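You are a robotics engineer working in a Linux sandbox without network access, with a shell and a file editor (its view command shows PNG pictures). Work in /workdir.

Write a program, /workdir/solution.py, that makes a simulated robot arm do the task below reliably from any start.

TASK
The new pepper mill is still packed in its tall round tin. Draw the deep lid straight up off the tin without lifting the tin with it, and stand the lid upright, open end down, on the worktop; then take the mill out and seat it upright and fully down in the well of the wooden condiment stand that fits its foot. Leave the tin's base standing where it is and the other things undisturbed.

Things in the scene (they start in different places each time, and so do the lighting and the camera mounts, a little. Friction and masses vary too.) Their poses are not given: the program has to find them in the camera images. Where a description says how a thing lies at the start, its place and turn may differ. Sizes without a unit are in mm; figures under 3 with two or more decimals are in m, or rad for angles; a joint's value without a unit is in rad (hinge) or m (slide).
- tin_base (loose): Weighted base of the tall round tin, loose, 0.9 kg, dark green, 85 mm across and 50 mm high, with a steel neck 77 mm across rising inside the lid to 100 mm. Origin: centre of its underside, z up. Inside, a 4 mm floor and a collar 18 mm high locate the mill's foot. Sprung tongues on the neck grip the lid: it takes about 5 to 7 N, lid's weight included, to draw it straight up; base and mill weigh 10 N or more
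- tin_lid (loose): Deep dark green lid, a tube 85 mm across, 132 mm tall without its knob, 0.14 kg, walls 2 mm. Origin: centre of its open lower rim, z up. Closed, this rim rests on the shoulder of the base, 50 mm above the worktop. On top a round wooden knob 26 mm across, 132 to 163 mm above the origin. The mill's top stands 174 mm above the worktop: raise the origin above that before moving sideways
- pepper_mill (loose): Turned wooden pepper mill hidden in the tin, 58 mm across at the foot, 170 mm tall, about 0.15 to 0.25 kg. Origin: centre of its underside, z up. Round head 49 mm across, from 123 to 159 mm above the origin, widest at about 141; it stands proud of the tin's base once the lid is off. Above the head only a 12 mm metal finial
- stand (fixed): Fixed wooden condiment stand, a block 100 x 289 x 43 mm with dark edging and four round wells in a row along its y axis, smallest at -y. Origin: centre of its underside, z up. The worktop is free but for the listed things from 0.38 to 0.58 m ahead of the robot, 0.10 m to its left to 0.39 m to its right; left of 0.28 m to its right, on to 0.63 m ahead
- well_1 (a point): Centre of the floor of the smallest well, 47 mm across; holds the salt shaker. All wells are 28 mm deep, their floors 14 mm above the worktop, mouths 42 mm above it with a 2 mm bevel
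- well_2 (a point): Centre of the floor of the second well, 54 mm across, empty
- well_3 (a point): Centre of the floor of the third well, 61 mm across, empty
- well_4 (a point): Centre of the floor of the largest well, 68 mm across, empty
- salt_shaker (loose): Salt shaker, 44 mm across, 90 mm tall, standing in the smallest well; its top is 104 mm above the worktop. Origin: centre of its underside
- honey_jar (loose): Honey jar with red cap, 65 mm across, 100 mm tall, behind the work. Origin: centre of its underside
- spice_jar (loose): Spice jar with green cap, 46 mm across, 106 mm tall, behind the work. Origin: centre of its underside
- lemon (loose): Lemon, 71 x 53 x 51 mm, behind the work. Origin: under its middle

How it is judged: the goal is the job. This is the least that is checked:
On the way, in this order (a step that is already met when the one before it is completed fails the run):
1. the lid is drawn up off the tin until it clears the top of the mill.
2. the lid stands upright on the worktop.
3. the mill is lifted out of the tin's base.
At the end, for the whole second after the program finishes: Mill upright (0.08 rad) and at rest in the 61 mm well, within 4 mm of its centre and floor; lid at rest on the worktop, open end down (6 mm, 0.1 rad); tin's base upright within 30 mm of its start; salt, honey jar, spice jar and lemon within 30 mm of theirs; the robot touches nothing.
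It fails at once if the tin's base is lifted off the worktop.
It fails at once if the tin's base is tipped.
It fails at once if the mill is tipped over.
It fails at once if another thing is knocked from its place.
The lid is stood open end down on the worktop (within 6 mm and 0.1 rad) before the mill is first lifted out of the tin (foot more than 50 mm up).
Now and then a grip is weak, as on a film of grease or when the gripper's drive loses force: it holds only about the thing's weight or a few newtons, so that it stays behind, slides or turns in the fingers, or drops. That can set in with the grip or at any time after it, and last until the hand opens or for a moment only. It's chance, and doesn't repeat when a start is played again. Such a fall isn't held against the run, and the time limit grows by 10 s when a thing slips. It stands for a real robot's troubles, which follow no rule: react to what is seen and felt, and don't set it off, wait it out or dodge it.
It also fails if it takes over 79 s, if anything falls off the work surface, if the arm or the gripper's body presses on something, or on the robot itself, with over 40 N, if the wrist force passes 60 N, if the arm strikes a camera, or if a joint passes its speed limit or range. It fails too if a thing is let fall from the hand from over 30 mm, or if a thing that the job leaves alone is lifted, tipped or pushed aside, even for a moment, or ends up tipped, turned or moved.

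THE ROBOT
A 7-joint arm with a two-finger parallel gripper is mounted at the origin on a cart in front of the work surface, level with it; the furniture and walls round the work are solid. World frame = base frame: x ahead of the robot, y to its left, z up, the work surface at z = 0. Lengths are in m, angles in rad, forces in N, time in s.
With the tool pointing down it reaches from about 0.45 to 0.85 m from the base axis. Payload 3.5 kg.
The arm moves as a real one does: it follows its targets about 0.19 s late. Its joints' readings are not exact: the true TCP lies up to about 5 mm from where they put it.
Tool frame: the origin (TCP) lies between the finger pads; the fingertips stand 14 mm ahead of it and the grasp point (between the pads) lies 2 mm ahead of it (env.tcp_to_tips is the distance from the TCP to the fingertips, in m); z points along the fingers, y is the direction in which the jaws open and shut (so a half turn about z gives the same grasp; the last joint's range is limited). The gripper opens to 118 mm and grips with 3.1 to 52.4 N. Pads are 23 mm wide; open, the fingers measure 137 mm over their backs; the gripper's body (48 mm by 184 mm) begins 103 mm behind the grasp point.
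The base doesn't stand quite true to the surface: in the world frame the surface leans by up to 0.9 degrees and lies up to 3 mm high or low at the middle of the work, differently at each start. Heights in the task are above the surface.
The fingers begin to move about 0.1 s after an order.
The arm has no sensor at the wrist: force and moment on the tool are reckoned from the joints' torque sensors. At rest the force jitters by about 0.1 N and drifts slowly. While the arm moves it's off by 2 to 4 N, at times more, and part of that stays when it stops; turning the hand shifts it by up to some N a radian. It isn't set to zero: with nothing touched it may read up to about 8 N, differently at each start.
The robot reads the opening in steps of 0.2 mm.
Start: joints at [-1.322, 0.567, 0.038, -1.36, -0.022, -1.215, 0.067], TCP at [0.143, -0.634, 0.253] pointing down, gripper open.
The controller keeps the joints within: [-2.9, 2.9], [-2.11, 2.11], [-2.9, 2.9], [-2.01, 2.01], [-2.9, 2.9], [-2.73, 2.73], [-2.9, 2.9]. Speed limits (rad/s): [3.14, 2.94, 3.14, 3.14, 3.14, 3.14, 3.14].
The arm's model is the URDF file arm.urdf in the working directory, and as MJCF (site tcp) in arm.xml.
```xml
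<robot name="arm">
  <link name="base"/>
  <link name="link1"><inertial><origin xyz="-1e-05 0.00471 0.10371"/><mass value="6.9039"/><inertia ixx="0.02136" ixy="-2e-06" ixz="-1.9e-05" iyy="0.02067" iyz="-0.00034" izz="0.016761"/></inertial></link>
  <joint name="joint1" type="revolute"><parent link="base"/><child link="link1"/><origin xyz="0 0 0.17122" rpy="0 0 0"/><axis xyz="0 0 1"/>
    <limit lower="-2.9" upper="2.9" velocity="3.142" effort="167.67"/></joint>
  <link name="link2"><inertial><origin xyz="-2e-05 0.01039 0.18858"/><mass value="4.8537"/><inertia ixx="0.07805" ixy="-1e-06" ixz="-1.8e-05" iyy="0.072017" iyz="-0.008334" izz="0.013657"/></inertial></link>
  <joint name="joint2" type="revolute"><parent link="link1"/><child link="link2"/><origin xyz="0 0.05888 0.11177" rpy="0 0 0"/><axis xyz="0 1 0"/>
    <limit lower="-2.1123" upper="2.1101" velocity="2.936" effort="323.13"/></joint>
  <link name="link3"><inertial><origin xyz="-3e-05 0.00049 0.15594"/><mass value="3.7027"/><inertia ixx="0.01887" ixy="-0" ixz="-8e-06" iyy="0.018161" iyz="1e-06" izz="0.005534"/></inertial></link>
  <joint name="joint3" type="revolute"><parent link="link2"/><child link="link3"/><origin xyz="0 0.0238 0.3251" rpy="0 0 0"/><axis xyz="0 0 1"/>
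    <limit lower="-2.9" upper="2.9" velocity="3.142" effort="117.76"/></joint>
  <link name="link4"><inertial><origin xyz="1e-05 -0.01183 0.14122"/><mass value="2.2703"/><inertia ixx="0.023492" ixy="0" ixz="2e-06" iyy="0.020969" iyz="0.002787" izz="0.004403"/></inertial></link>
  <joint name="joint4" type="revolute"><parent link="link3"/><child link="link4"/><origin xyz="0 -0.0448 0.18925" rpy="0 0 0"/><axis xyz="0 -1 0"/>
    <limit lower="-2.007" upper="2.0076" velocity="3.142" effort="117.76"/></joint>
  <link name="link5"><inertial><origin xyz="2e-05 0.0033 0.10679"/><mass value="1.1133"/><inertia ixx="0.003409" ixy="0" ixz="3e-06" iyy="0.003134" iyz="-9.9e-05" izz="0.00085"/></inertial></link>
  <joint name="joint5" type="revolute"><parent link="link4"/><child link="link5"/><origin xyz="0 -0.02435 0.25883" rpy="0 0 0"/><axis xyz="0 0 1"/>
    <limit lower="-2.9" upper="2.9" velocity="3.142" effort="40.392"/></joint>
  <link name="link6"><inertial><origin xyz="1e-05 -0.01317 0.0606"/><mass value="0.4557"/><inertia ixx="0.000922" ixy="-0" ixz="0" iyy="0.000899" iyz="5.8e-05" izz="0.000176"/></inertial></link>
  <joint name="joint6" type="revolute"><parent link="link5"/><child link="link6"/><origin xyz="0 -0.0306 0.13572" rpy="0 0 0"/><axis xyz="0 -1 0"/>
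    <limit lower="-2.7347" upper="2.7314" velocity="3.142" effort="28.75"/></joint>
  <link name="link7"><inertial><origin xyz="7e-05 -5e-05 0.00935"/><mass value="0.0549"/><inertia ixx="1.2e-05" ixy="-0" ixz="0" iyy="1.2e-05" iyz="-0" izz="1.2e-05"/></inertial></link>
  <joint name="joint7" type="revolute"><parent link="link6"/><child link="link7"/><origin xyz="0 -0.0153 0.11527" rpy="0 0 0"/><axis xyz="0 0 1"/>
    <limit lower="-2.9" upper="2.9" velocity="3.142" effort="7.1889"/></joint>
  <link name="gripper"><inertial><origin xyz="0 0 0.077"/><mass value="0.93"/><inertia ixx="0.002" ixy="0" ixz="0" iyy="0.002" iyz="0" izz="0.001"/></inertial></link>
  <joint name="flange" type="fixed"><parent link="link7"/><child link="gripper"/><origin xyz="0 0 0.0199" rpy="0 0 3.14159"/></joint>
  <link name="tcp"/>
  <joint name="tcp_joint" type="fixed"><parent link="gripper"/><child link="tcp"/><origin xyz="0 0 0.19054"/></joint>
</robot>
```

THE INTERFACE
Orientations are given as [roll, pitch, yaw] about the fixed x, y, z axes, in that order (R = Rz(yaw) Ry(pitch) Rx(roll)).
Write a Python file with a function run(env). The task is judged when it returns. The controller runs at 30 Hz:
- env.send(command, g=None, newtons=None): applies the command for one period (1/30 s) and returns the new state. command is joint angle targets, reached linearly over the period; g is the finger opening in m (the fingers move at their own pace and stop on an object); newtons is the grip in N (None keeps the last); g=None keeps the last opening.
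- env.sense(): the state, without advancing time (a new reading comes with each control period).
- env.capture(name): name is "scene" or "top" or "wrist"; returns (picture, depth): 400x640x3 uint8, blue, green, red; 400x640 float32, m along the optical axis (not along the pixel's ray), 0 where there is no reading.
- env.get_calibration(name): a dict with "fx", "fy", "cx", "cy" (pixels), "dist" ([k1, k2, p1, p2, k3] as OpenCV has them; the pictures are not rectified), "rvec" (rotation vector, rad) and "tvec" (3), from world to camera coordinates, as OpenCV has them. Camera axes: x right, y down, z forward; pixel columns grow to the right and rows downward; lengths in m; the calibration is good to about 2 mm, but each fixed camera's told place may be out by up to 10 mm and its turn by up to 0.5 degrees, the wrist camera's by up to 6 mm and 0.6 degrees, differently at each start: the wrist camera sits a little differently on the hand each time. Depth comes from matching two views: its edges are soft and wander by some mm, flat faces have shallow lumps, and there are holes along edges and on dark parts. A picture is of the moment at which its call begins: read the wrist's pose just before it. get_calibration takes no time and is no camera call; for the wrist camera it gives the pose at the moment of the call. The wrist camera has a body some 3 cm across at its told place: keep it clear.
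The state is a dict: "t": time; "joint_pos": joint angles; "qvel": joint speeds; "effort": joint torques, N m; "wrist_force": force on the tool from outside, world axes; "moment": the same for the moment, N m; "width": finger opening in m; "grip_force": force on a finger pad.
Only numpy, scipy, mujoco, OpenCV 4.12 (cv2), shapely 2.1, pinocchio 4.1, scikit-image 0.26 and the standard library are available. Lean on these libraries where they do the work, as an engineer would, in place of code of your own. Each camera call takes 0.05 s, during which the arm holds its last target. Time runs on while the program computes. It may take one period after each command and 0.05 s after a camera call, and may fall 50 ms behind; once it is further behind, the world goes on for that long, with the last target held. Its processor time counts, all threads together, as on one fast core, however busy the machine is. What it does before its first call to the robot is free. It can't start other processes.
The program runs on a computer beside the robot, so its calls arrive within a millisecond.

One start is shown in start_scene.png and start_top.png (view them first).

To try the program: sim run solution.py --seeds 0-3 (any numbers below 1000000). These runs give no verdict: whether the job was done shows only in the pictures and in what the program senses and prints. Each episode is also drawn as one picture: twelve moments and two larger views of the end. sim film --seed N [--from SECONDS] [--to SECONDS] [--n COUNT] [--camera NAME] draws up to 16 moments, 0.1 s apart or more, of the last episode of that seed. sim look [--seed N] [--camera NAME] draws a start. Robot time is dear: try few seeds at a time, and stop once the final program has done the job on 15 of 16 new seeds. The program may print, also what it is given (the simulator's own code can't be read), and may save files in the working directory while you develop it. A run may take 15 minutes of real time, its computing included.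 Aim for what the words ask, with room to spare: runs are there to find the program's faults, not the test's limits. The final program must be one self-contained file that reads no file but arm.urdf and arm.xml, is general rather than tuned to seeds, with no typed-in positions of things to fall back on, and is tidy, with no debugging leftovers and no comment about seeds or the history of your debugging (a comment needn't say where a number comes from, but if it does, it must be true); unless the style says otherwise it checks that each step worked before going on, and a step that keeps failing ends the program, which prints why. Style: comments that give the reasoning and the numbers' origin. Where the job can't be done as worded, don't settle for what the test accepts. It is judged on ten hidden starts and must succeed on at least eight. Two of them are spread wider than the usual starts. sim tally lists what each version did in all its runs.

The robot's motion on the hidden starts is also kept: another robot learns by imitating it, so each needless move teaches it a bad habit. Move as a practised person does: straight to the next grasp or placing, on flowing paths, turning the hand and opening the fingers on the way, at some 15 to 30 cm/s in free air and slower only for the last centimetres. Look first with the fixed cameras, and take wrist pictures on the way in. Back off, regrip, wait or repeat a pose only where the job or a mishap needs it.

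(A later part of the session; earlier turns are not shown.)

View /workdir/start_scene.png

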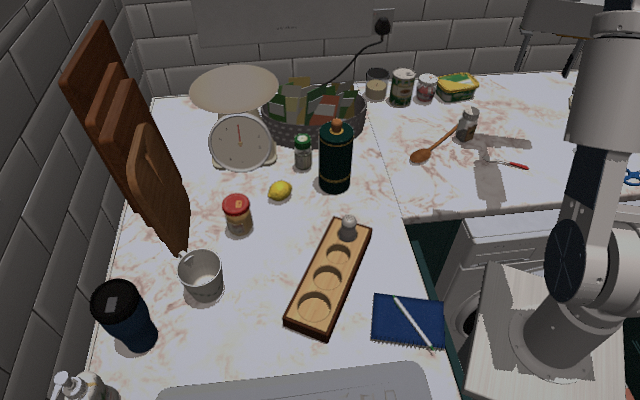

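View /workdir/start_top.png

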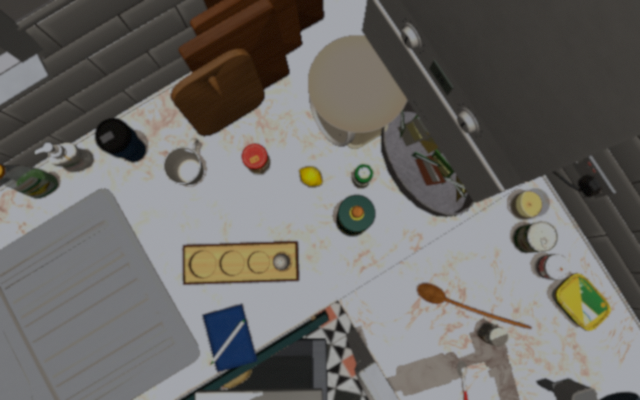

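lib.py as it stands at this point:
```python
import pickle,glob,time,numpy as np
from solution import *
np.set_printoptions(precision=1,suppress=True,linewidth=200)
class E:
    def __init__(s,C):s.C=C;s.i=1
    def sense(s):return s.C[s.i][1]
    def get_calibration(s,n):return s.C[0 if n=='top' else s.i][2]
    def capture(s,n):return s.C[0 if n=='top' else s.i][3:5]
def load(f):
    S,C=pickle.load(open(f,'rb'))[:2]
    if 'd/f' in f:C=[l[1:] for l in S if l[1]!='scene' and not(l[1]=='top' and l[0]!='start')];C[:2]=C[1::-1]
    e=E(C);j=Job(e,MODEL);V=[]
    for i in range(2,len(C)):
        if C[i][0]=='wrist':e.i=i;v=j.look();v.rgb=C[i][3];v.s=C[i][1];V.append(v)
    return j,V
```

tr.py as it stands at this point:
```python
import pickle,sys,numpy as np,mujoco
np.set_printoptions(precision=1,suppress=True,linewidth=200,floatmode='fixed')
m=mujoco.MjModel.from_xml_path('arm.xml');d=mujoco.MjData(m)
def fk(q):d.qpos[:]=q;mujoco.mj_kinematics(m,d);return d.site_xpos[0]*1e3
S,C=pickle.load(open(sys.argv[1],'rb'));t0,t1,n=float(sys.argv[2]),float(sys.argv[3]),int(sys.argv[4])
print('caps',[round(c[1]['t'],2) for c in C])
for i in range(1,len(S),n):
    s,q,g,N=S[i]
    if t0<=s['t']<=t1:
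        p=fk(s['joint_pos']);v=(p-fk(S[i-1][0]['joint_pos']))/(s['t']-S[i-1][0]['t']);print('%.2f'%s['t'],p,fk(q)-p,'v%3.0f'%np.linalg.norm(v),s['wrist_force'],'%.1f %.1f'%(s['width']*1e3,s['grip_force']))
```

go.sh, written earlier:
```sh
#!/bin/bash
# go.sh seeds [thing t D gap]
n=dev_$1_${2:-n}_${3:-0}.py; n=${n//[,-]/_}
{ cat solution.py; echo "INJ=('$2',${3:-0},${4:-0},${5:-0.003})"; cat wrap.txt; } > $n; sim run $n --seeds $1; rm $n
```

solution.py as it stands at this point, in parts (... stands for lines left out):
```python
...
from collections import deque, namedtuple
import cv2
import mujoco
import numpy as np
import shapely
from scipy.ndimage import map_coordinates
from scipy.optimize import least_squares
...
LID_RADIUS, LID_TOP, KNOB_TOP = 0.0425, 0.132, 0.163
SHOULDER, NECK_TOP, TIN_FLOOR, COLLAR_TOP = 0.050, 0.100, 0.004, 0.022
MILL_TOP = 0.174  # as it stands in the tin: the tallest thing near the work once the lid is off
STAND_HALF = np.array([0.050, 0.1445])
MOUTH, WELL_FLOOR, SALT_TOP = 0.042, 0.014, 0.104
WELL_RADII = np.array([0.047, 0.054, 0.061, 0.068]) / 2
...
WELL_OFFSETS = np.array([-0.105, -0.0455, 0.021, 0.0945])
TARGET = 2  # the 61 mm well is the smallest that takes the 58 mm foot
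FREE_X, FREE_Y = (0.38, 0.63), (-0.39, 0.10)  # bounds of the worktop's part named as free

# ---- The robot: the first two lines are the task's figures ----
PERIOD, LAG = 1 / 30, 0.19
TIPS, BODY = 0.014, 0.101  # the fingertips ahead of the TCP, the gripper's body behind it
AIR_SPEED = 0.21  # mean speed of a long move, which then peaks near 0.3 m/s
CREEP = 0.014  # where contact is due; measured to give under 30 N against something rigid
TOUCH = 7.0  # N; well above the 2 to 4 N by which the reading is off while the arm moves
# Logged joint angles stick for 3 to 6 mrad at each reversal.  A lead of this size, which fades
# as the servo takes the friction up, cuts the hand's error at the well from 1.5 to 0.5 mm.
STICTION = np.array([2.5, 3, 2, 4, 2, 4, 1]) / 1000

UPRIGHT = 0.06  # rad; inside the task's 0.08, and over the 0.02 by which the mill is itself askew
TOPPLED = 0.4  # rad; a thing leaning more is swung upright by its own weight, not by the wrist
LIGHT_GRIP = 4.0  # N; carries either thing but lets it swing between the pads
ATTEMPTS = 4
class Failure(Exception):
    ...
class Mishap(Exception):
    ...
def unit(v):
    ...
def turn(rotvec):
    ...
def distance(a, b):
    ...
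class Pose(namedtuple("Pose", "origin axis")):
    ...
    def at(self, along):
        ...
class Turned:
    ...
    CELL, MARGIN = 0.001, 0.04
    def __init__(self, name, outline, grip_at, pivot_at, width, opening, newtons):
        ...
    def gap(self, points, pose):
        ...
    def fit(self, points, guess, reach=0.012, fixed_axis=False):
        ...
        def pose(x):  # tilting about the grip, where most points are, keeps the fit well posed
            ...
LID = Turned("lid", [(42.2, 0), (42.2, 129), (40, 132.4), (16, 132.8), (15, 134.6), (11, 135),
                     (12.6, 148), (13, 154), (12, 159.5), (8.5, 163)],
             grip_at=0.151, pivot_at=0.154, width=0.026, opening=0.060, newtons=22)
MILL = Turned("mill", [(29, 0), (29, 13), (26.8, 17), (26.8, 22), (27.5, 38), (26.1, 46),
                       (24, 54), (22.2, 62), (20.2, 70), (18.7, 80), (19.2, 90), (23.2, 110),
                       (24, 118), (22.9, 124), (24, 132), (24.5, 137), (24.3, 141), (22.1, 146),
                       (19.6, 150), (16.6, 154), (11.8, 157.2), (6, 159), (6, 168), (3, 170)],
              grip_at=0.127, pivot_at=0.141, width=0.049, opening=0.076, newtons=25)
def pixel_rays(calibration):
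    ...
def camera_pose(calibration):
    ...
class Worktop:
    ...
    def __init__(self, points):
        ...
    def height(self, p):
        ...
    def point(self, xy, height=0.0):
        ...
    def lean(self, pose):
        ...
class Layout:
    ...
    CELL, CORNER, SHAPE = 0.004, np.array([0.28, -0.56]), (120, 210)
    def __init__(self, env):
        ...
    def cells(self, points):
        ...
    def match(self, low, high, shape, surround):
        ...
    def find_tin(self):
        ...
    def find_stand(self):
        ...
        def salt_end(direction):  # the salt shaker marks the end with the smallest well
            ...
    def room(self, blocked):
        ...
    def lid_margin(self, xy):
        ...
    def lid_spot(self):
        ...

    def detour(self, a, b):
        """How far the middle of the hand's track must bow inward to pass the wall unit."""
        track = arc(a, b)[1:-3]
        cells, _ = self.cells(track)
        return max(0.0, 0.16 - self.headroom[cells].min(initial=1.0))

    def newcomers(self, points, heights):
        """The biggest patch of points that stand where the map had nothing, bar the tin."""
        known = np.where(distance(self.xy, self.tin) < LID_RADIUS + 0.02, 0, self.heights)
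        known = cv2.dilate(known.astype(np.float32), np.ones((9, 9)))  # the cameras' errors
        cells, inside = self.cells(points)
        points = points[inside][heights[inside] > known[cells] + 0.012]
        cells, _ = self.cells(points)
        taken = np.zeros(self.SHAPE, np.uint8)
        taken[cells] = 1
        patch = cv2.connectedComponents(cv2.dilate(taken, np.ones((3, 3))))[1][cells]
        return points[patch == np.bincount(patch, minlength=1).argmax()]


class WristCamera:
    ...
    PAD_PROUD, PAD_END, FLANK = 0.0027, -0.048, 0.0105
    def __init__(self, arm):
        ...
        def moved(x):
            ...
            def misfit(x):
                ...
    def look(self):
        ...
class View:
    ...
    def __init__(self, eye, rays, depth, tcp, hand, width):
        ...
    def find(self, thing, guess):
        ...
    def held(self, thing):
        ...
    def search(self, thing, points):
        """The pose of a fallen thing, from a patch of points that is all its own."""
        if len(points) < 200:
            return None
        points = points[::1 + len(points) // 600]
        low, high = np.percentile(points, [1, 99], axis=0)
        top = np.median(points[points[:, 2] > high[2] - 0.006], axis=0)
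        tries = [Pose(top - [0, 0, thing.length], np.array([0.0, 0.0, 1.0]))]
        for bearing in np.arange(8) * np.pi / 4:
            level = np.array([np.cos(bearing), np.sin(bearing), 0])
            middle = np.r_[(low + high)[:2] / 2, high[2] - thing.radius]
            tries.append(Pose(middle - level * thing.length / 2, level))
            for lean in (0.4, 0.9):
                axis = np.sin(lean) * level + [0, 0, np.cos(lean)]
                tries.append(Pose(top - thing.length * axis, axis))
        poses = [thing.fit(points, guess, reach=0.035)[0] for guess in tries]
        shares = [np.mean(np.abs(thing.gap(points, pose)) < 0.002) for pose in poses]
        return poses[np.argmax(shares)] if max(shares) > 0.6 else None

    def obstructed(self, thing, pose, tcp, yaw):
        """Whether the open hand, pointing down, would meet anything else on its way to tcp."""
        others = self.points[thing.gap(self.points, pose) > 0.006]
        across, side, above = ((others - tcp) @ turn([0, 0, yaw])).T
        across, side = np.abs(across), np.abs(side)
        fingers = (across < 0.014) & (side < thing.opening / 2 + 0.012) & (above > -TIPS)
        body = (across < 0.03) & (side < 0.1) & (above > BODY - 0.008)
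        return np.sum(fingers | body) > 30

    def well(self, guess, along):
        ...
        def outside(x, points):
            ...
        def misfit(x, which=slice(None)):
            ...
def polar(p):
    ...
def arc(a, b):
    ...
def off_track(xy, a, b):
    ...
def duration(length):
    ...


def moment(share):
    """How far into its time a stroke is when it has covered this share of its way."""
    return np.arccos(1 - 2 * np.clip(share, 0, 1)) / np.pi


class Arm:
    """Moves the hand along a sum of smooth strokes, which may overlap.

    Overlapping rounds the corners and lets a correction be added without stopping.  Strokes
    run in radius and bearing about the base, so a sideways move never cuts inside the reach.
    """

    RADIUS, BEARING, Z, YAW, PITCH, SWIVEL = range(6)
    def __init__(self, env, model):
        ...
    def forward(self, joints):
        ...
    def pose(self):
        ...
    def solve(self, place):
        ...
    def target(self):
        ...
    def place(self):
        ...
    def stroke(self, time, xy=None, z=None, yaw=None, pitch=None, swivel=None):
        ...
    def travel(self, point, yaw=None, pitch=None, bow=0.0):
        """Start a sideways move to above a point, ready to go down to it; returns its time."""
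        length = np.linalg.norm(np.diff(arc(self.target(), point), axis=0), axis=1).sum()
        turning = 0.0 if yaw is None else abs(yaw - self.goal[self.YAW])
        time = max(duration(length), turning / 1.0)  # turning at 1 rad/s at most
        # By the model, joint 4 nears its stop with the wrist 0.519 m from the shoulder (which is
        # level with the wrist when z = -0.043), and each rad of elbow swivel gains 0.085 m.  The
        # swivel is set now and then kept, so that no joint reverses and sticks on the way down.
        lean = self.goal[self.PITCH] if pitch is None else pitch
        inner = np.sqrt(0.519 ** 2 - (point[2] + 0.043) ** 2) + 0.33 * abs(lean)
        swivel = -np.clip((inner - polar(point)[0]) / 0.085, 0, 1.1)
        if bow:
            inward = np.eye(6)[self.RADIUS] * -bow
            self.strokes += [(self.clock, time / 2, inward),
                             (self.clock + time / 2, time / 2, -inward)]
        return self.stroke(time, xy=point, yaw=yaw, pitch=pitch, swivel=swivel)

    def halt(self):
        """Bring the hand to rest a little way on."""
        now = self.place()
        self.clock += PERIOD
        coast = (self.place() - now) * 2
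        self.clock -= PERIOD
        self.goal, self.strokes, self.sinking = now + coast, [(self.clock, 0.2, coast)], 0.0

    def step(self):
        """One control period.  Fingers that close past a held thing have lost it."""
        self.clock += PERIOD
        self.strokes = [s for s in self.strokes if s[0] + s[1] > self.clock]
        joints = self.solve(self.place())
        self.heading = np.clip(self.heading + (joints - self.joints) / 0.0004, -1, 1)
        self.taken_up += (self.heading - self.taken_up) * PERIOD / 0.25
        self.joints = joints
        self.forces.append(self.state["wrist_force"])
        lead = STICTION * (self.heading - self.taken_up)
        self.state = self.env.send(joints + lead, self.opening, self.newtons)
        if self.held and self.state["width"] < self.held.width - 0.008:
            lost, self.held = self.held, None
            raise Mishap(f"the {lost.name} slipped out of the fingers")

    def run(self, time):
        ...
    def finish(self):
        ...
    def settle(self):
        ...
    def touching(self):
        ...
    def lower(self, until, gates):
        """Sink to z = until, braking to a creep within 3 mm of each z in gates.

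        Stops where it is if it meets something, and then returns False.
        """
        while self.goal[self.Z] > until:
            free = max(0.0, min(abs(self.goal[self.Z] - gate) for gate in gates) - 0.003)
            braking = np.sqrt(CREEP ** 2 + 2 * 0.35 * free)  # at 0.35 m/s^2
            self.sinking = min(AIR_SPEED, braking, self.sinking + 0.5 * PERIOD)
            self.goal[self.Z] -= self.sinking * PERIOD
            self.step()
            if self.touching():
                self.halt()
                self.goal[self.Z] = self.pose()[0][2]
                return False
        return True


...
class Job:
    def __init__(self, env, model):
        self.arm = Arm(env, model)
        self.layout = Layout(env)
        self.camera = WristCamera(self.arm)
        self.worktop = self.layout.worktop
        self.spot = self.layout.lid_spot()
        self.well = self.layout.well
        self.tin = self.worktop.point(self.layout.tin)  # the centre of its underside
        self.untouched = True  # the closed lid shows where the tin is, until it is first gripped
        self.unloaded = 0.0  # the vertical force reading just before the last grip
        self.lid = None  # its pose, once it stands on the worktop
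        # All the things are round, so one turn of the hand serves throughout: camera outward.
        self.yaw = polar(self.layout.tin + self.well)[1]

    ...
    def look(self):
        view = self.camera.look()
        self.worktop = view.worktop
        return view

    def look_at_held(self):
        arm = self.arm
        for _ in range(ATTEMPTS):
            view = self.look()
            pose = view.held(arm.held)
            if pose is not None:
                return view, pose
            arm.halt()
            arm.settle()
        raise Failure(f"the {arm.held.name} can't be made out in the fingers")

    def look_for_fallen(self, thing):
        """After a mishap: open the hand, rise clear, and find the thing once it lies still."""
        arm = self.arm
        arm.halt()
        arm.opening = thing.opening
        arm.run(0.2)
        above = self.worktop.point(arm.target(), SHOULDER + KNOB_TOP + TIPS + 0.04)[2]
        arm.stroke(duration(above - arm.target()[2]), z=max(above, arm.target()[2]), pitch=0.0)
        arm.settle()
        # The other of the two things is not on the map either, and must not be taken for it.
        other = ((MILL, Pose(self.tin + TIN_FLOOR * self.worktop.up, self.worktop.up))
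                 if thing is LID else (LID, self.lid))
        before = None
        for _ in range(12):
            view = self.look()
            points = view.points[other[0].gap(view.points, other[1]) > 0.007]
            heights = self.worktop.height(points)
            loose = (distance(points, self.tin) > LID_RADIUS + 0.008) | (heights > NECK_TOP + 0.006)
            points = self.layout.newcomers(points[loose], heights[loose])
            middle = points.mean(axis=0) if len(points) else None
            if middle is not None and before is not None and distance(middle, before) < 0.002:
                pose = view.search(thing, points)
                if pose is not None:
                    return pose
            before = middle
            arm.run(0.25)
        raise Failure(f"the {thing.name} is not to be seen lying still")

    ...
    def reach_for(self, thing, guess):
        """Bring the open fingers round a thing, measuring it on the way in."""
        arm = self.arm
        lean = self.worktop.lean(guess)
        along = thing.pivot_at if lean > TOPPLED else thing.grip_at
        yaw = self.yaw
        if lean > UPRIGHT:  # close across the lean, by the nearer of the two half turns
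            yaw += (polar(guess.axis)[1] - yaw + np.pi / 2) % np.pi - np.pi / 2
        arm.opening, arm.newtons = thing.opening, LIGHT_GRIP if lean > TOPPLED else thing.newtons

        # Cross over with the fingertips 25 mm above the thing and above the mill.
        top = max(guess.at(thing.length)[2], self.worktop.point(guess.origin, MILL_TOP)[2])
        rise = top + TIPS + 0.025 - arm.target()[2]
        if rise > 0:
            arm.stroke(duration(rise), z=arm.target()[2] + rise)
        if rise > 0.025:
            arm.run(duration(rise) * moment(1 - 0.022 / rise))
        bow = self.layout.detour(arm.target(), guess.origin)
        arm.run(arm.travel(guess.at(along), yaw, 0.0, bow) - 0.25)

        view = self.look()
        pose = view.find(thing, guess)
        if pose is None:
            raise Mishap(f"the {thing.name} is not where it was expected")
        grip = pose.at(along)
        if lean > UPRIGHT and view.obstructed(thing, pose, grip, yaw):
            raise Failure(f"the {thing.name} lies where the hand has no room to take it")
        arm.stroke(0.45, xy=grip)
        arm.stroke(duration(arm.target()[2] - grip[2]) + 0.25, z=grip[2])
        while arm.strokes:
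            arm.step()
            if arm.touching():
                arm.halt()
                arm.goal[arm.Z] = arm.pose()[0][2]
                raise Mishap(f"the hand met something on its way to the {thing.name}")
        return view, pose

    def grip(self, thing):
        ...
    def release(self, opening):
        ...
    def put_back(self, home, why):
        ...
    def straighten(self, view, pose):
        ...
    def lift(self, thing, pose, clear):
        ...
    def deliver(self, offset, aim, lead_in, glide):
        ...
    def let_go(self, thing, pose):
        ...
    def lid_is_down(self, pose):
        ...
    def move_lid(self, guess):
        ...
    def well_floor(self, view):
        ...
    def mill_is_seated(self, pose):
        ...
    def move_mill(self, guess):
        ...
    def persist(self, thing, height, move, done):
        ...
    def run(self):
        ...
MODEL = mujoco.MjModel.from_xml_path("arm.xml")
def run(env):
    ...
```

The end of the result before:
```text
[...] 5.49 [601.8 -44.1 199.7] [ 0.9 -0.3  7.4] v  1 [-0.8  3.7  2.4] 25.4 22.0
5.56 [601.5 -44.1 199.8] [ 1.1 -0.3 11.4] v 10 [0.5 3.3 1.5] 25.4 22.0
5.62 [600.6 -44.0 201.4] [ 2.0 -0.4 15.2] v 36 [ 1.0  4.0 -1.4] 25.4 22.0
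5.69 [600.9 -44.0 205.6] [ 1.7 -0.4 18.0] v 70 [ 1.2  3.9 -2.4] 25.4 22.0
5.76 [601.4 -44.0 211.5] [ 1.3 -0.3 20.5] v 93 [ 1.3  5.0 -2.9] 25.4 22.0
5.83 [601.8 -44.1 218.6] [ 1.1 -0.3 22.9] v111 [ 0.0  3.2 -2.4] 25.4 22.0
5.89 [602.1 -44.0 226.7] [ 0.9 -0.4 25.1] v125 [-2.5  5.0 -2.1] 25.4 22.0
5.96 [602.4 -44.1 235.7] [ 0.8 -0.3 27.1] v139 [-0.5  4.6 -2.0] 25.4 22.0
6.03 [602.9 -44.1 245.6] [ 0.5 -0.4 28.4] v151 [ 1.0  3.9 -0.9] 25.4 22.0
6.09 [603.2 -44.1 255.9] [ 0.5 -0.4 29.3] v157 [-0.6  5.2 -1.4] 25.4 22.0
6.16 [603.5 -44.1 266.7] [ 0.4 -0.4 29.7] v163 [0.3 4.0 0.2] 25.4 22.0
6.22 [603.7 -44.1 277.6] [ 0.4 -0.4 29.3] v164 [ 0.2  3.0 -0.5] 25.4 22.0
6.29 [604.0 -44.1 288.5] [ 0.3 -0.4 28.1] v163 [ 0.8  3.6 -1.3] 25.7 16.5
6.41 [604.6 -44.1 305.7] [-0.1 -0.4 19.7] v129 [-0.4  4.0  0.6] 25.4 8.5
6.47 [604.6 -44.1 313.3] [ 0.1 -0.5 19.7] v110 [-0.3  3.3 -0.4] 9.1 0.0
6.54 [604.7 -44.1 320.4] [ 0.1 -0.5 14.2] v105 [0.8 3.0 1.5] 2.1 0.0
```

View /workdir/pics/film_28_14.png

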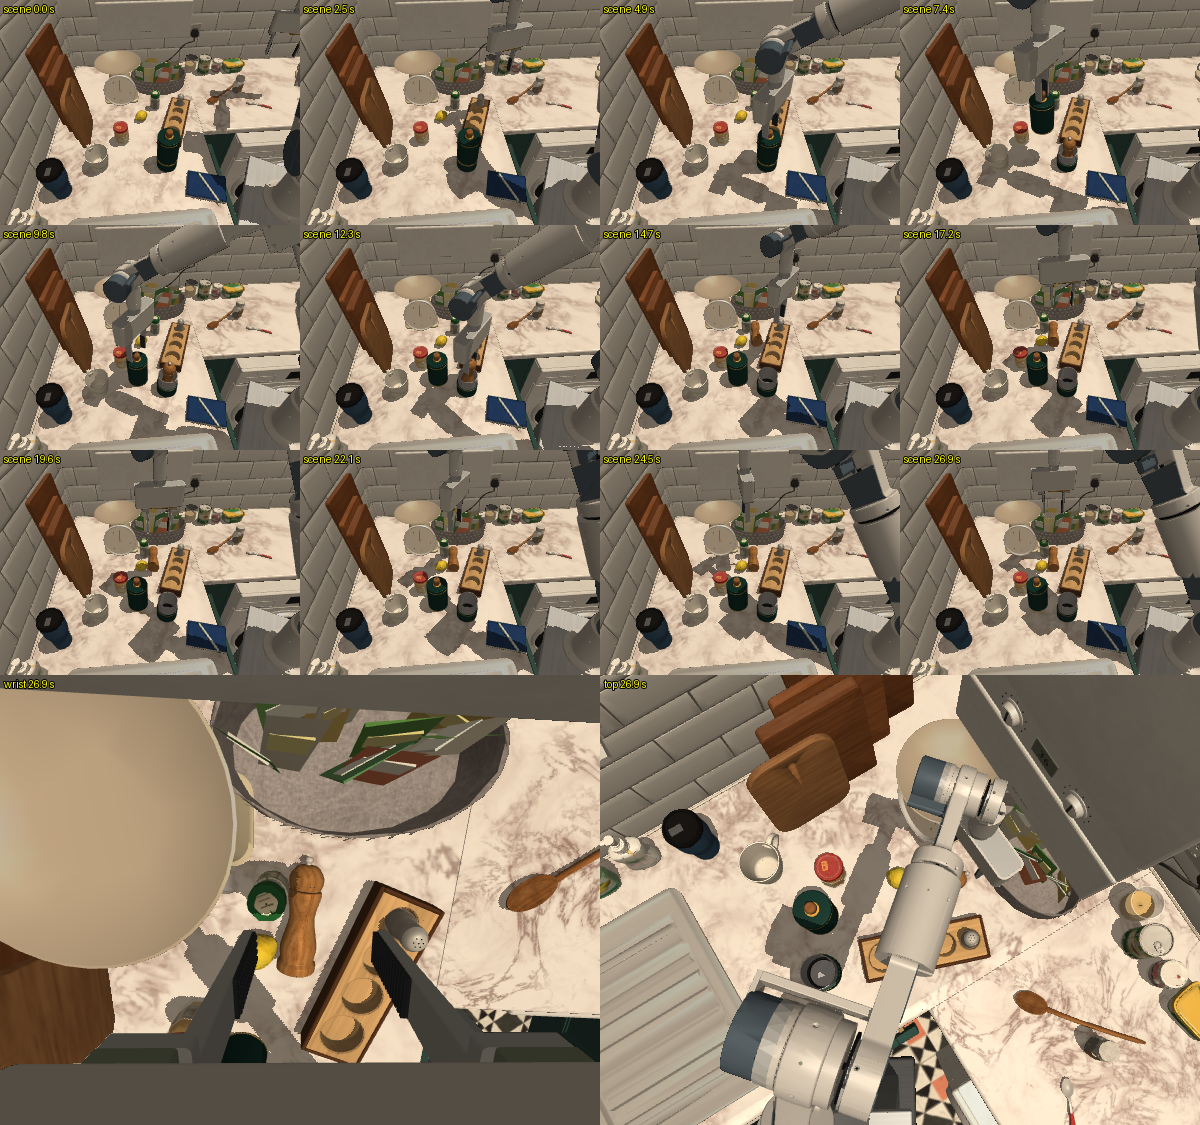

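```bash
cd /workdir; python - <<'E'
s=open('solution.py').read()
def rep(a,b):
    global s
    assert s.count(a)==1,(s.count(a),a)
    s=s.replace(a,b)
def between(a,b,new):
    global s
    i=s.index(a);j=s.index(b,i)
    s=s[:i]+new+s[j:]
between("        poses = [thing.fit(points, guess, reach=0.035)","    def obstructed",'''
        def best(poses, cloud):
            return max(poses, key=lambda pose: np.sum(np.abs(thing.gap(cloud, pose)) < 0.002))

        pose = best([thing.fit(points, guess, reach=0.035)[0] for guess in tries], points)
        # The patch lacks whatever lies close to other things, and may then fit as well shifted
        # along the axis or end for end.  All the points around decide that.
        around = self.points[np.linalg.norm(self.points - points.mean(axis=0), axis=1) < 0.16]
        around = around[::1 + len(around) // 6000]
        tries = [Pose(pose.at(thing.length * (1 - way) / 2 + shift), way * pose.axis)
                 for way in (1, -1) for shift in (-0.03, -0.015, 0, 0.015, 0.03)]
        pose = best([thing.fit(around, guess, reach=0.006)[0] for guess in tries], around)
        explained = np.mean(np.abs(thing.gap(points, pose)) < 0.002) > 0.7
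        return pose if explained and self.worktop.height(pose.origin) > -0.005 else None

''')
rep('''        # Cross over with''','''        if lean > UPRIGHT and (self.layout.cramped(guess.at(along))
                               or self.view.obstructed(thing, guess, guess.at(along), yaw)):
            raise Failure(f"the {thing.name} has fallen where the hand has no room to take it")

        # Cross over with''')
rep('''        if lean > UPRIGHT and view.obstructed(thing, pose, grip, yaw):
            raise Failure(f"the {thing.name} lies where the hand has no room to take it")
''','')
rep('''        view = self.camera.look()
        self.worktop = view.worktop
        return view
''','''        self.view = self.camera.look()
        self.worktop = self.view.worktop
        return self.view
''')
rep("        self.lid = None  #","        self.view = None  # the latest wrist picture\n        self.lid = None  #")
rep('''    def newcomers(''','''    def cramped(self, point):
        """Whether the hand over a point would be off the map or touch the wall unit."""
        return self.headroom[self.cells(point[None])[0]].max(initial=0.0) < 0.105

    def newcomers(''')
rep('''else thing.newtons

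        if lean''','''else thing.newtons
        if lean''')
open('solution.py','w').write(s)
E
cat > t13.py <<'E'
from lib import *
j,V=load('d/r215231345.pkl');L=j.layout
j.tin=V[0].find(LID,Pose(j.tin+[0,0,.05],j.worktop.up)).at(-.05)
lid=LID.fit(V[4].points,Pose(V[4].worktop.point(V[4].tcp),V[4].worktop.up))[0]
for v in V[7:]:
    P=v.points[LID.gap(v.points,lid)>.007];h=v.worktop.height(P);k=(distance(P,j.tin)>.0505)|(h>.106);P=L.newcomers(P[k],h[k]);t=time.time();p=v.search(MILL,P)
    print('%.1f'%v.s['t'],len(P),p and (p.origin*1e3,p.axis*100,v.find(MILL,p) is not None),round(time.time()-t,2))
E
python t13.py; ./go.sh 16 lid 1.55 0.3 >o1 & ./go.sh 17 lid 1.85 0.3 >o2 & ./go.sh 18 mill 1.7 0.3 > o3 & ./go.sh 19 mill 2.6 0.3 > o4 & wait; cat o1 o2 o3 o4
```

```text
14.1 3061 (array([ 506.4, -155.2,   54.2]), array([ 15.7, -15.8,  97.5]), True) 0.58
15.5 1377 (array([ 609.2, -155.5,   24.7]), array([ 43.9, -89.8,  -2.4]), True) 0.63
15.8 1427 (array([ 610. , -155. ,   24.7]), array([ 44. , -89.8,  -2.3]), True) 0.68
16.9 1823 None 0.56
17.8 1635 None 0.55
18.1 1644 None 0.6
18.6 1620 None 0.58
19.2 1573 None 0.6
19.7 1637 None 0.59
20.1 1605 None 0.61
20.7 1624 None 0.48
22.6 1905 None 0.48
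23.4 1010 (array([ 610.8, -156.1,   25.5]), array([ 43.6, -90. ,  -2.3]), True) 0.63
23.7 1061 (array([ 610.8, -156.1,   25.5]), array([ 43.7, -89.9,  -2.4]), True) 0.7
25.6 1491 None 0.51
seed 16: ran (12.65 s, 0.4 s of it while the program computed)
  peaks (forces smoothed over 0.04 s; joint_speed as a share of its limit): {'wrist_N': 3.46, 'joint_speed': 0.49}
  printed:
    [7.4] inject at 7.42
    [7.9] Looking again: the lid slipped out of the fingers.
    [9.2] found [0.4316 0.1353 0.0412] h 0.0420 lean 1.54
    [11.3] Stopped: [0.284 0.175 0.243] is out of the arm's reach.
    [11.3] log d/r215451227.pkl t=11.3
seed 16 drawn, picture: /workdir/pics/film_35_16.png
1 run
seed 17: ran (26.05 s, 0.4 s of it while the program computed)
  peaks (forces smoothed over 0.04 s; joint_speed as a share of its limit): {'wrist_N': 5.13, 'joint_speed': 0.47}
  printed:
    [5.6] inject at 5.57
    [6.0] Looking again: the lid slipped out of the fingers.
    [7.2] found [ 0.5477 -0.3257  0.0376] h 0.0421 lean 1.57
    [12.8] lean in hand 0.15
    [13.6] after 0.02
    [16.3] lid h 0.0001 lean 0.002 off well 0.2799
    [23.7] mill h 0.0142 lean 0.022 off well 0.0010
    [24.8] Done: the lid stands on the worktop and the mill is seated in its well.
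    [24.8] log d/r215484566.pkl t=24.8
seed 17 drawn, picture: /workdir/pics/film_32_17.png
1 run
seed 18: ran (19.71 s, 0.17 s of it while the program computed)
  peaks (forces smoothed over 0.04 s; joint_speed as a share of its limit): {'wrist_N': 3.47, 'joint_speed': 0.16}
  printed:
    [8.9] lid h -0.0004 lean 0.002 off well 0.2108
    [13.1] inject at 13.07
    [13.6] Looking again: the mill slipped out of the fingers.
    [18.4] Stopped: the mill is not to be seen lying still.
    [18.4] log d/r215483621.pkl t=18.4
seed 18 drawn, picture: /workdir/pics/film_34_18.png
1 run
seed 19: stopped at 19.29 s: the force at the wrist passed 60 N (19.29 s, 0.44 s of it while the program computed)
  peaks (forces smoothed over 0.04 s; joint_speed as a share of its limit): {'wrist_N': 62.68, 'joint_speed': 0.23}
  printed:
    [6.7] Looking again: the grip on the lid went slack.
    [8.1] found [ 0.5401 -0.0072  0.0479] h 0.0501 lean 0.00
    [13.7] lid h 0.0001 lean 0.001 off well 0.3657
    [18.7] inject at 18.72
    [19.2] log d/r215491786.pkl t=19.2
seed 19 drawn, picture: /workdir/pics/film_33_19.png
1 run
```

```bash
cd /workdir; python tr.py d/r215491786.pkl 18.5 19.4 1; sim film --seed 19 --from 18.5 --to 19.29 --n 8; python -c "
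import cv2,numpy as np
cv2.imwrite('a.png',np.vstack([cv2.imread('pics/'+f)[675:] for f in ('film_35_16.png','film_34_18.png','film_33_19.png')]))"
```

View /workdir/a.png

View /workdir/pics/film_32_17.png

```text
caps [0.0, 0.16, 4.17, 5.83, 7.74, 8.06, 8.5, 10.72, 12.43, 13.35, 13.67, 14.78, 16.9, 18.72, 19.2]
18.52 [ 497.3 -240.9  254.8] [-13.2 -30.0 -14.1] v211 [-1.0 -1.2  0.2] 47.1 24.5
18.55 [ 494.5 -246.9  253.8] [-12.3 -28.1 -16.8] v202 [-2.3 -1.2  1.6] 47.1 24.5
18.58 [ 492.6 -253.0  252.7] [-12.1 -25.8 -19.9] v192 [-1.5 -2.2  0.7] 47.1 24.5
18.62 [ 491.2 -258.9  251.3] [-12.3 -23.2 -23.4] v186 [-2.8 -2.5  1.7] 47.1 24.5
18.65 [ 489.9 -264.4  249.3] [-12.3 -20.4 -26.8] v181 [-0.1 -1.7  1.6] 47.1 24.5
18.68 [ 488.3 -269.3  246.3] [-11.8 -17.9 -29.8] v180 [-1.3 -1.7  2.2] 47.1 24.5
18.72 [ 486.3 -273.5  242.2] [-10.8 -15.6 -31.7] v186 [-2.3 -2.9  2.1] 47.1 24.5
18.80 [ 481.2 -281.5  229.3] [ -6.4  -9.0 -24.4] v192 [-2.2 -2.9  1.5] 47.3 25.0
18.83 [ 479.5 -283.6  224.3] [ -5.2  -7.7 -24.8] v171 [-1.2 -2.0  0.8] 47.3 25.0
18.87 [ 478.3 -285.5  219.6] [ -4.2  -6.1 -25.0] v155 [-1.5 -2.4  2.4] 47.3 25.0
18.90 [ 477.4 -287.1  215.2] [ -3.2  -3.8 -25.1] v145 [-1.2 -2.1  2.4] 47.3 25.0
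18.93 [ 476.8 -288.3  210.7] [ -2.2  -1.3 -24.7] v140 [-2.7 -2.0  4.1] 47.3 25.0
18.97 [ 476.3 -289.2  206.2] [ -1.5   0.2 -23.9] v138 [-2.2 -3.3  3.4] 47.3 25.0
19.00 [ 476.0 -289.6  201.7] [ -1.4   0.6 -22.7] v136 [-1.5 -4.2  2.1] 47.3 25.0
19.03 [ 475.6 -289.7  197.3] [ -1.3   0.7 -21.2] v133 [-0.4 -2.8  3.1] 47.3 25.0
19.07 [ 475.4 -289.6  193.0] [ -1.2   0.6 -19.4] v128 [-1.5 -3.5  3.0] 47.3 25.0
19.10 [ 475.2 -289.4  189.0] [ -1.1   0.3 -17.5] v121 [-1.9 -2.3  2.8] 47.3 25.0
19.13 [ 475.0 -289.2  185.2] [ -1.0  -0.0 -15.3] v113 [-1.1 -2.2  2.8] 47.3 25.0
19.17 [ 474.8 -289.0  181.9] [ -0.9  -0.3 -13.2] v101 [-1.8 -2.7  2.9] 47.3 25.0
19.20 [ 474.8 -288.8  179.0] [ -1.0  -0.6 -11.0] v 86 [-2.7 -1.6 21.5] 42.4 10.5
picture: /workdir/pics/part_2_19.png
```

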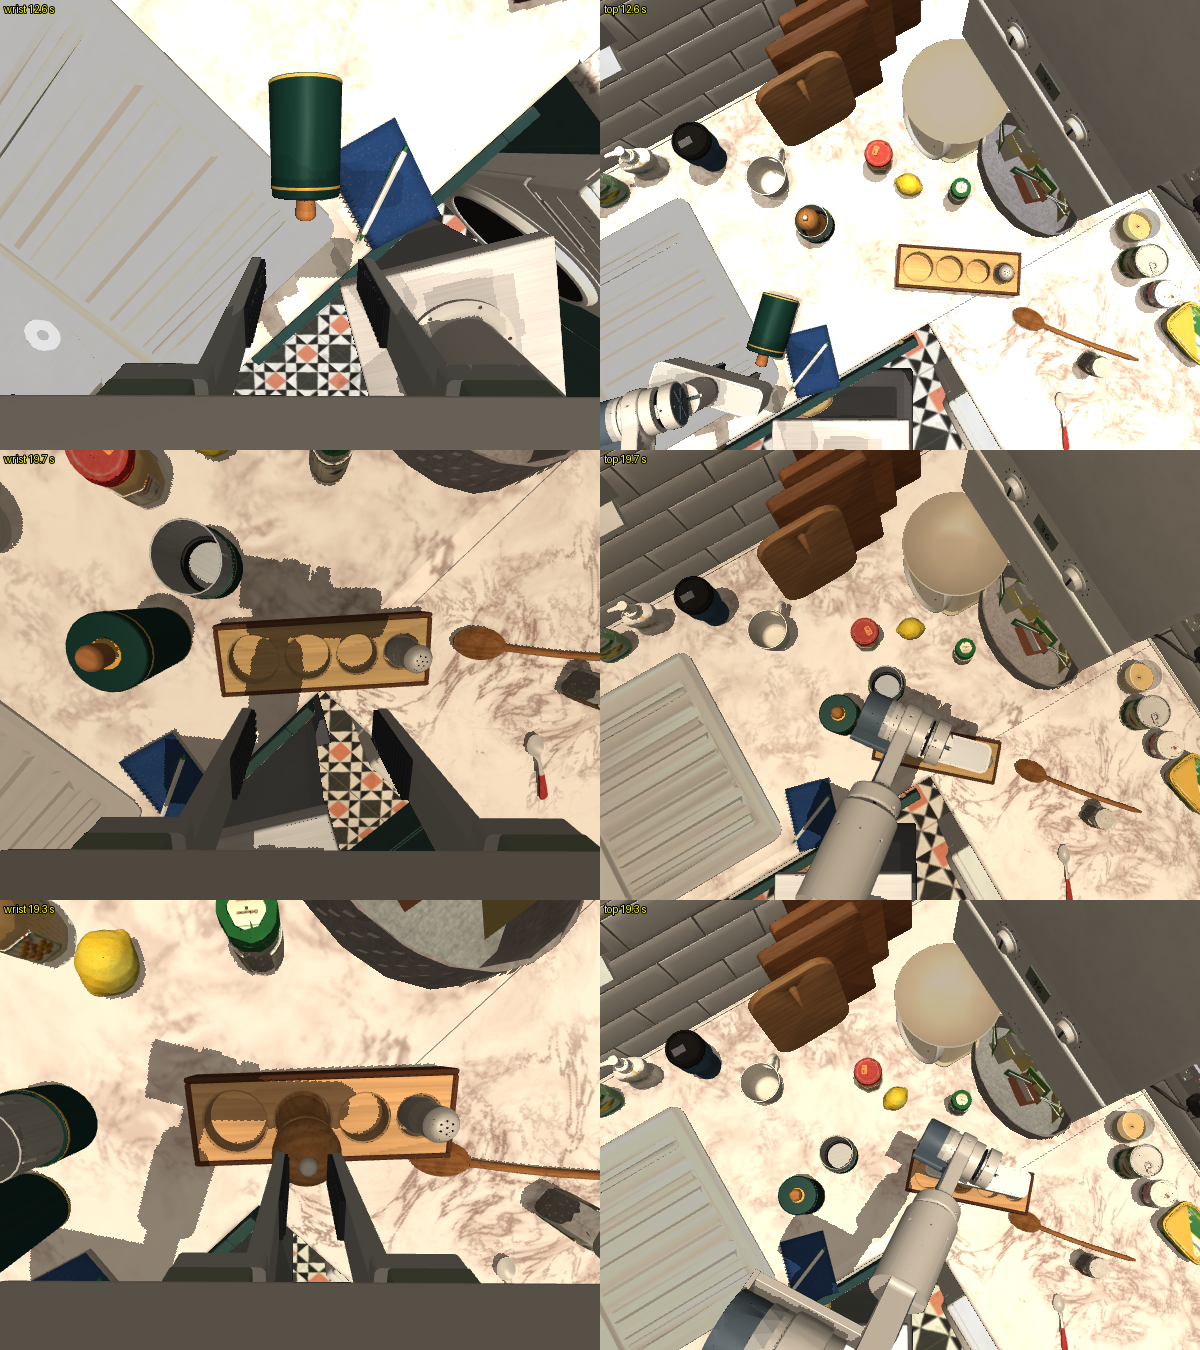

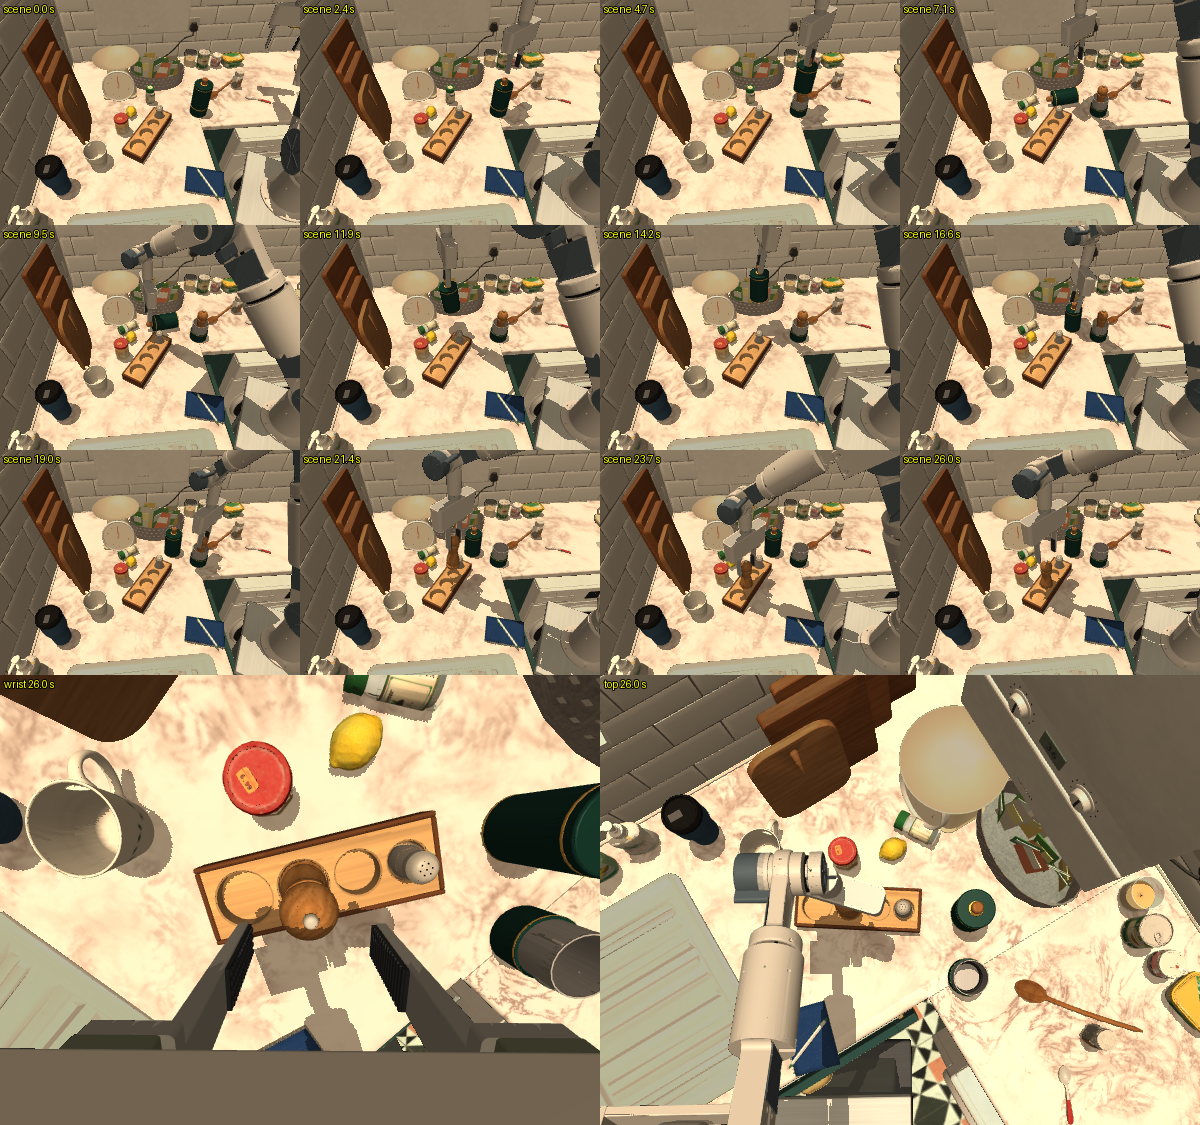

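```bash
cd /workdir; python - <<'E'
s=open('solution.py').read()
def rep(a,b):
    global s
    assert s.count(a)==1,(s.count(a),a)
    s=s.replace(a,b)
rep('''    def step(self):
''','''    def recoil(self, extra=0.0):
        """Stop a descent short: the target runs ahead of the hand, so call it back at once."""
        self.halt()
        self.run(self.stroke(0.1, z=max(self.goal[self.Z], self.pose()[0][2] + extra)))

    def step(self):
''')
rep('''                self.halt()
                self.goal[self.Z] = self.pose()[0][2]
''','''                self.recoil()
''')
rep('''                arm.halt()
                arm.goal[arm.Z] = arm.pose()[0][2]
''','''                arm.recoil()
''')
rep('''        arm.halt()
        arm.opening = thing.opening
        arm.run(0.2)
''','''        arm.opening = thing.opening
        arm.recoil(0.01)  # empty fingers must not come down on what they dropped
        arm.run(0.1)
''')
rep("< self.held.width - 0.008:","< self.held.width - 0.005:")
rep('''        # By the model, joint 4 nears its stop with the wrist 0.519 m from the shoulder (which is
        # level with the wrist when z = -0.043), and each rad of elbow swivel gains 0.085 m.  The
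        # swivel is set now and then kept, so that no joint reverses and sticks on the way down.
        lean = self.goal[self.PITCH] if pitch is None else pitch
        inner = np.sqrt(0.519 ** 2 - (point[2] + 0.043) ** 2) + 0.33 * abs(lean)
        swivel = -np.clip((inner - polar(point)[0]) / 0.085, 0, 1.1)
''','''        # The swivel is set on the way and then kept, so that no joint reverses in the descent.
        swivel = swivel_for(point, self.goal[self.PITCH] if pitch is None else pitch)
        swivel = max(swivel, -MAX_SWIVEL)
''')
rep('''class Arm:
''','''def swivel_for(point, pitch=0.0):
    """The angle of joint 3 that lets the hand reach a point close to the base.

    By the model, joint 4 nears its stop with the wrist 0.519 m from the shoulder; the two are
    level at z = -0.043, and the wrist is 0.33 m behind the TCP.  Each rad of swivel gains 0.085 m.
    """
    inner = np.sqrt(0.519 ** 2 - (point[2] + 0.043) ** 2) + 0.33 * abs(pitch)
    return min(0.0, (polar(point)[0] - inner) / 0.085)


class Arm:
''')
rep("# Logged joint angles","MAX_SWIVEL = 1.1  # rad of joint 3; by the model, more gains little reach\n# Logged joint angles")
rep('''        if lean > UPRIGHT and (self.layout.cramped(guess.at(along))
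                               or self.view.obstructed(thing, guess, guess.at(along), yaw)):
            raise Failure(f"the {thing.name} has fallen where the hand has no room to take it")
''','''        grip = guess.at(along)
        if lean > UPRIGHT and (swivel_for(grip) < -MAX_SWIVEL or self.layout.cramped(grip)
                               or self.view.obstructed(thing, guess, grip, yaw)):
            raise Failure(f"the {thing.name} has fallen where the hand can't take it")
''')
rep("arm.travel(guess.at(along), yaw, 0.0, bow)","arm.travel(grip, yaw, 0.0, bow)")
open('solution.py','w').write(s)
w=open('wrap.txt').read()
w=w.replace("INJ[2]+.2 and","INJ[2]+.05 and").replace("grip_force=N,","grip_force=N/2,")
open('wrap.txt','w').write(w)
E
./go.sh 19 mill 2.6 0.2 >o1 & ./go.sh 20 mill 2.3 0.2 >o2 & ./go.sh 21 mill 1.25 0.2 > o3 & ./go.sh 22 lid 2.5 0.2 > o4 & wait; cat o1 o2 o3 o4
```

```text
seed 19: ran (17.95 s, 0.48 s of it while the program computed)
  peaks (forces smoothed over 0.04 s; joint_speed as a share of its limit): {'wrist_N': 5.3, 'joint_speed': 0.24}
  printed:
    [9.3] lid h 0.0000 lean 0.002 off well 0.3655
    [14.3] inject at 14.32
    [14.7] Looking again: the mill slipped out of the fingers.
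    [16.0] found [ 0.4752 -0.2877  0.0095] h 0.0145 lean 0.01
    [16.6] Done: the lid stands on the worktop and the mill is seated in its well.
    [16.6] log d/r215589474.pkl t=16.6
seed 19 drawn, picture: /workdir/pics/film_39_19.png
1 run
seed 20: stopped at 13.95 s: the force at the wrist passed 60 N (13.95 s, 0.12 s of it while the program computed)
  peaks (forces smoothed over 0.04 s; joint_speed as a share of its limit): {'wrist_N': 67.47, 'joint_speed': 0.16}
  printed:
    [8.7] lid h 0.0002 lean 0.002 off well 0.3466
    [13.5] inject at 13.50
    [13.9] Looking again: the mill slipped out of the fingers.
    [13.9] log d/r215584676.pkl t=13.9
seed 20 drawn, picture: /workdir/pics/film_36_20.png
1 run
seed 21: ran (36.87 s, 0.98 s of it while the program computed)
  peaks (forces smoothed over 0.04 s; joint_speed as a share of its limit): {'wrist_N': 30.9, 'joint_speed': 0.55}
  printed:
    [8.4] lid h 0.0004 lean 0.002 off well 0.3282
    [12.1] inject at 12.12
    [12.5] Looking again: the mill slipped out of the fingers.
    [15.2] found [ 0.6106 -0.1487  0.0262] h 0.0285 lean 1.60
    [21.3] lean in hand 0.15
    [22.1] after 0.13
    [23.3] lean in hand 0.14
    [24.1] after 0.13
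    [25.9] The mill stopped short of its place; lining it up again.
    [26.7] lean in hand 0.14
    [27.5] after 0.15
    [28.8] The mill stopped short of its place; lining it up again.
    [29.5] lean in hand 0.18
    [30.4] after 0.18
    [31.6] The mill stopped short of its place; lining it up again.
    [32.5] lean in hand 0.21
    [33.5] after 0.20
    [34.7] The mill stopped short of its place; lining it up again.
    [35.6] Stopped: the mill will not go down into its place.
    [35.6] log d/r215625849.pkl t=35.6
seed 21 drawn, picture: /workdir/pics/film_37_21.png
1 run
seed 22: ran (19.65 s, 0.37 s of it while the program computed)
  peaks (forces smoothed over 0.04 s; joint_speed as a share of its limit): {'wrist_N': 12.23, 'joint_speed': 0.26}
  printed:
    [7.5] inject at 7.54
    [7.9] Looking again: the lid slipped out of the fingers.
    [10.3] found [ 0.5614 -0.0004 -0.0049] h 0.0003 lean 0.00
    [17.3] mill h 0.0147 lean 0.026 off well 0.0014
    [18.4] Done: the lid stands on the worktop and the mill is seated in its well.
    [18.4] log d/r215591132.pkl t=18.4
seed 22 drawn, picture: /workdir/pics/film_38_22.png
1 run
```

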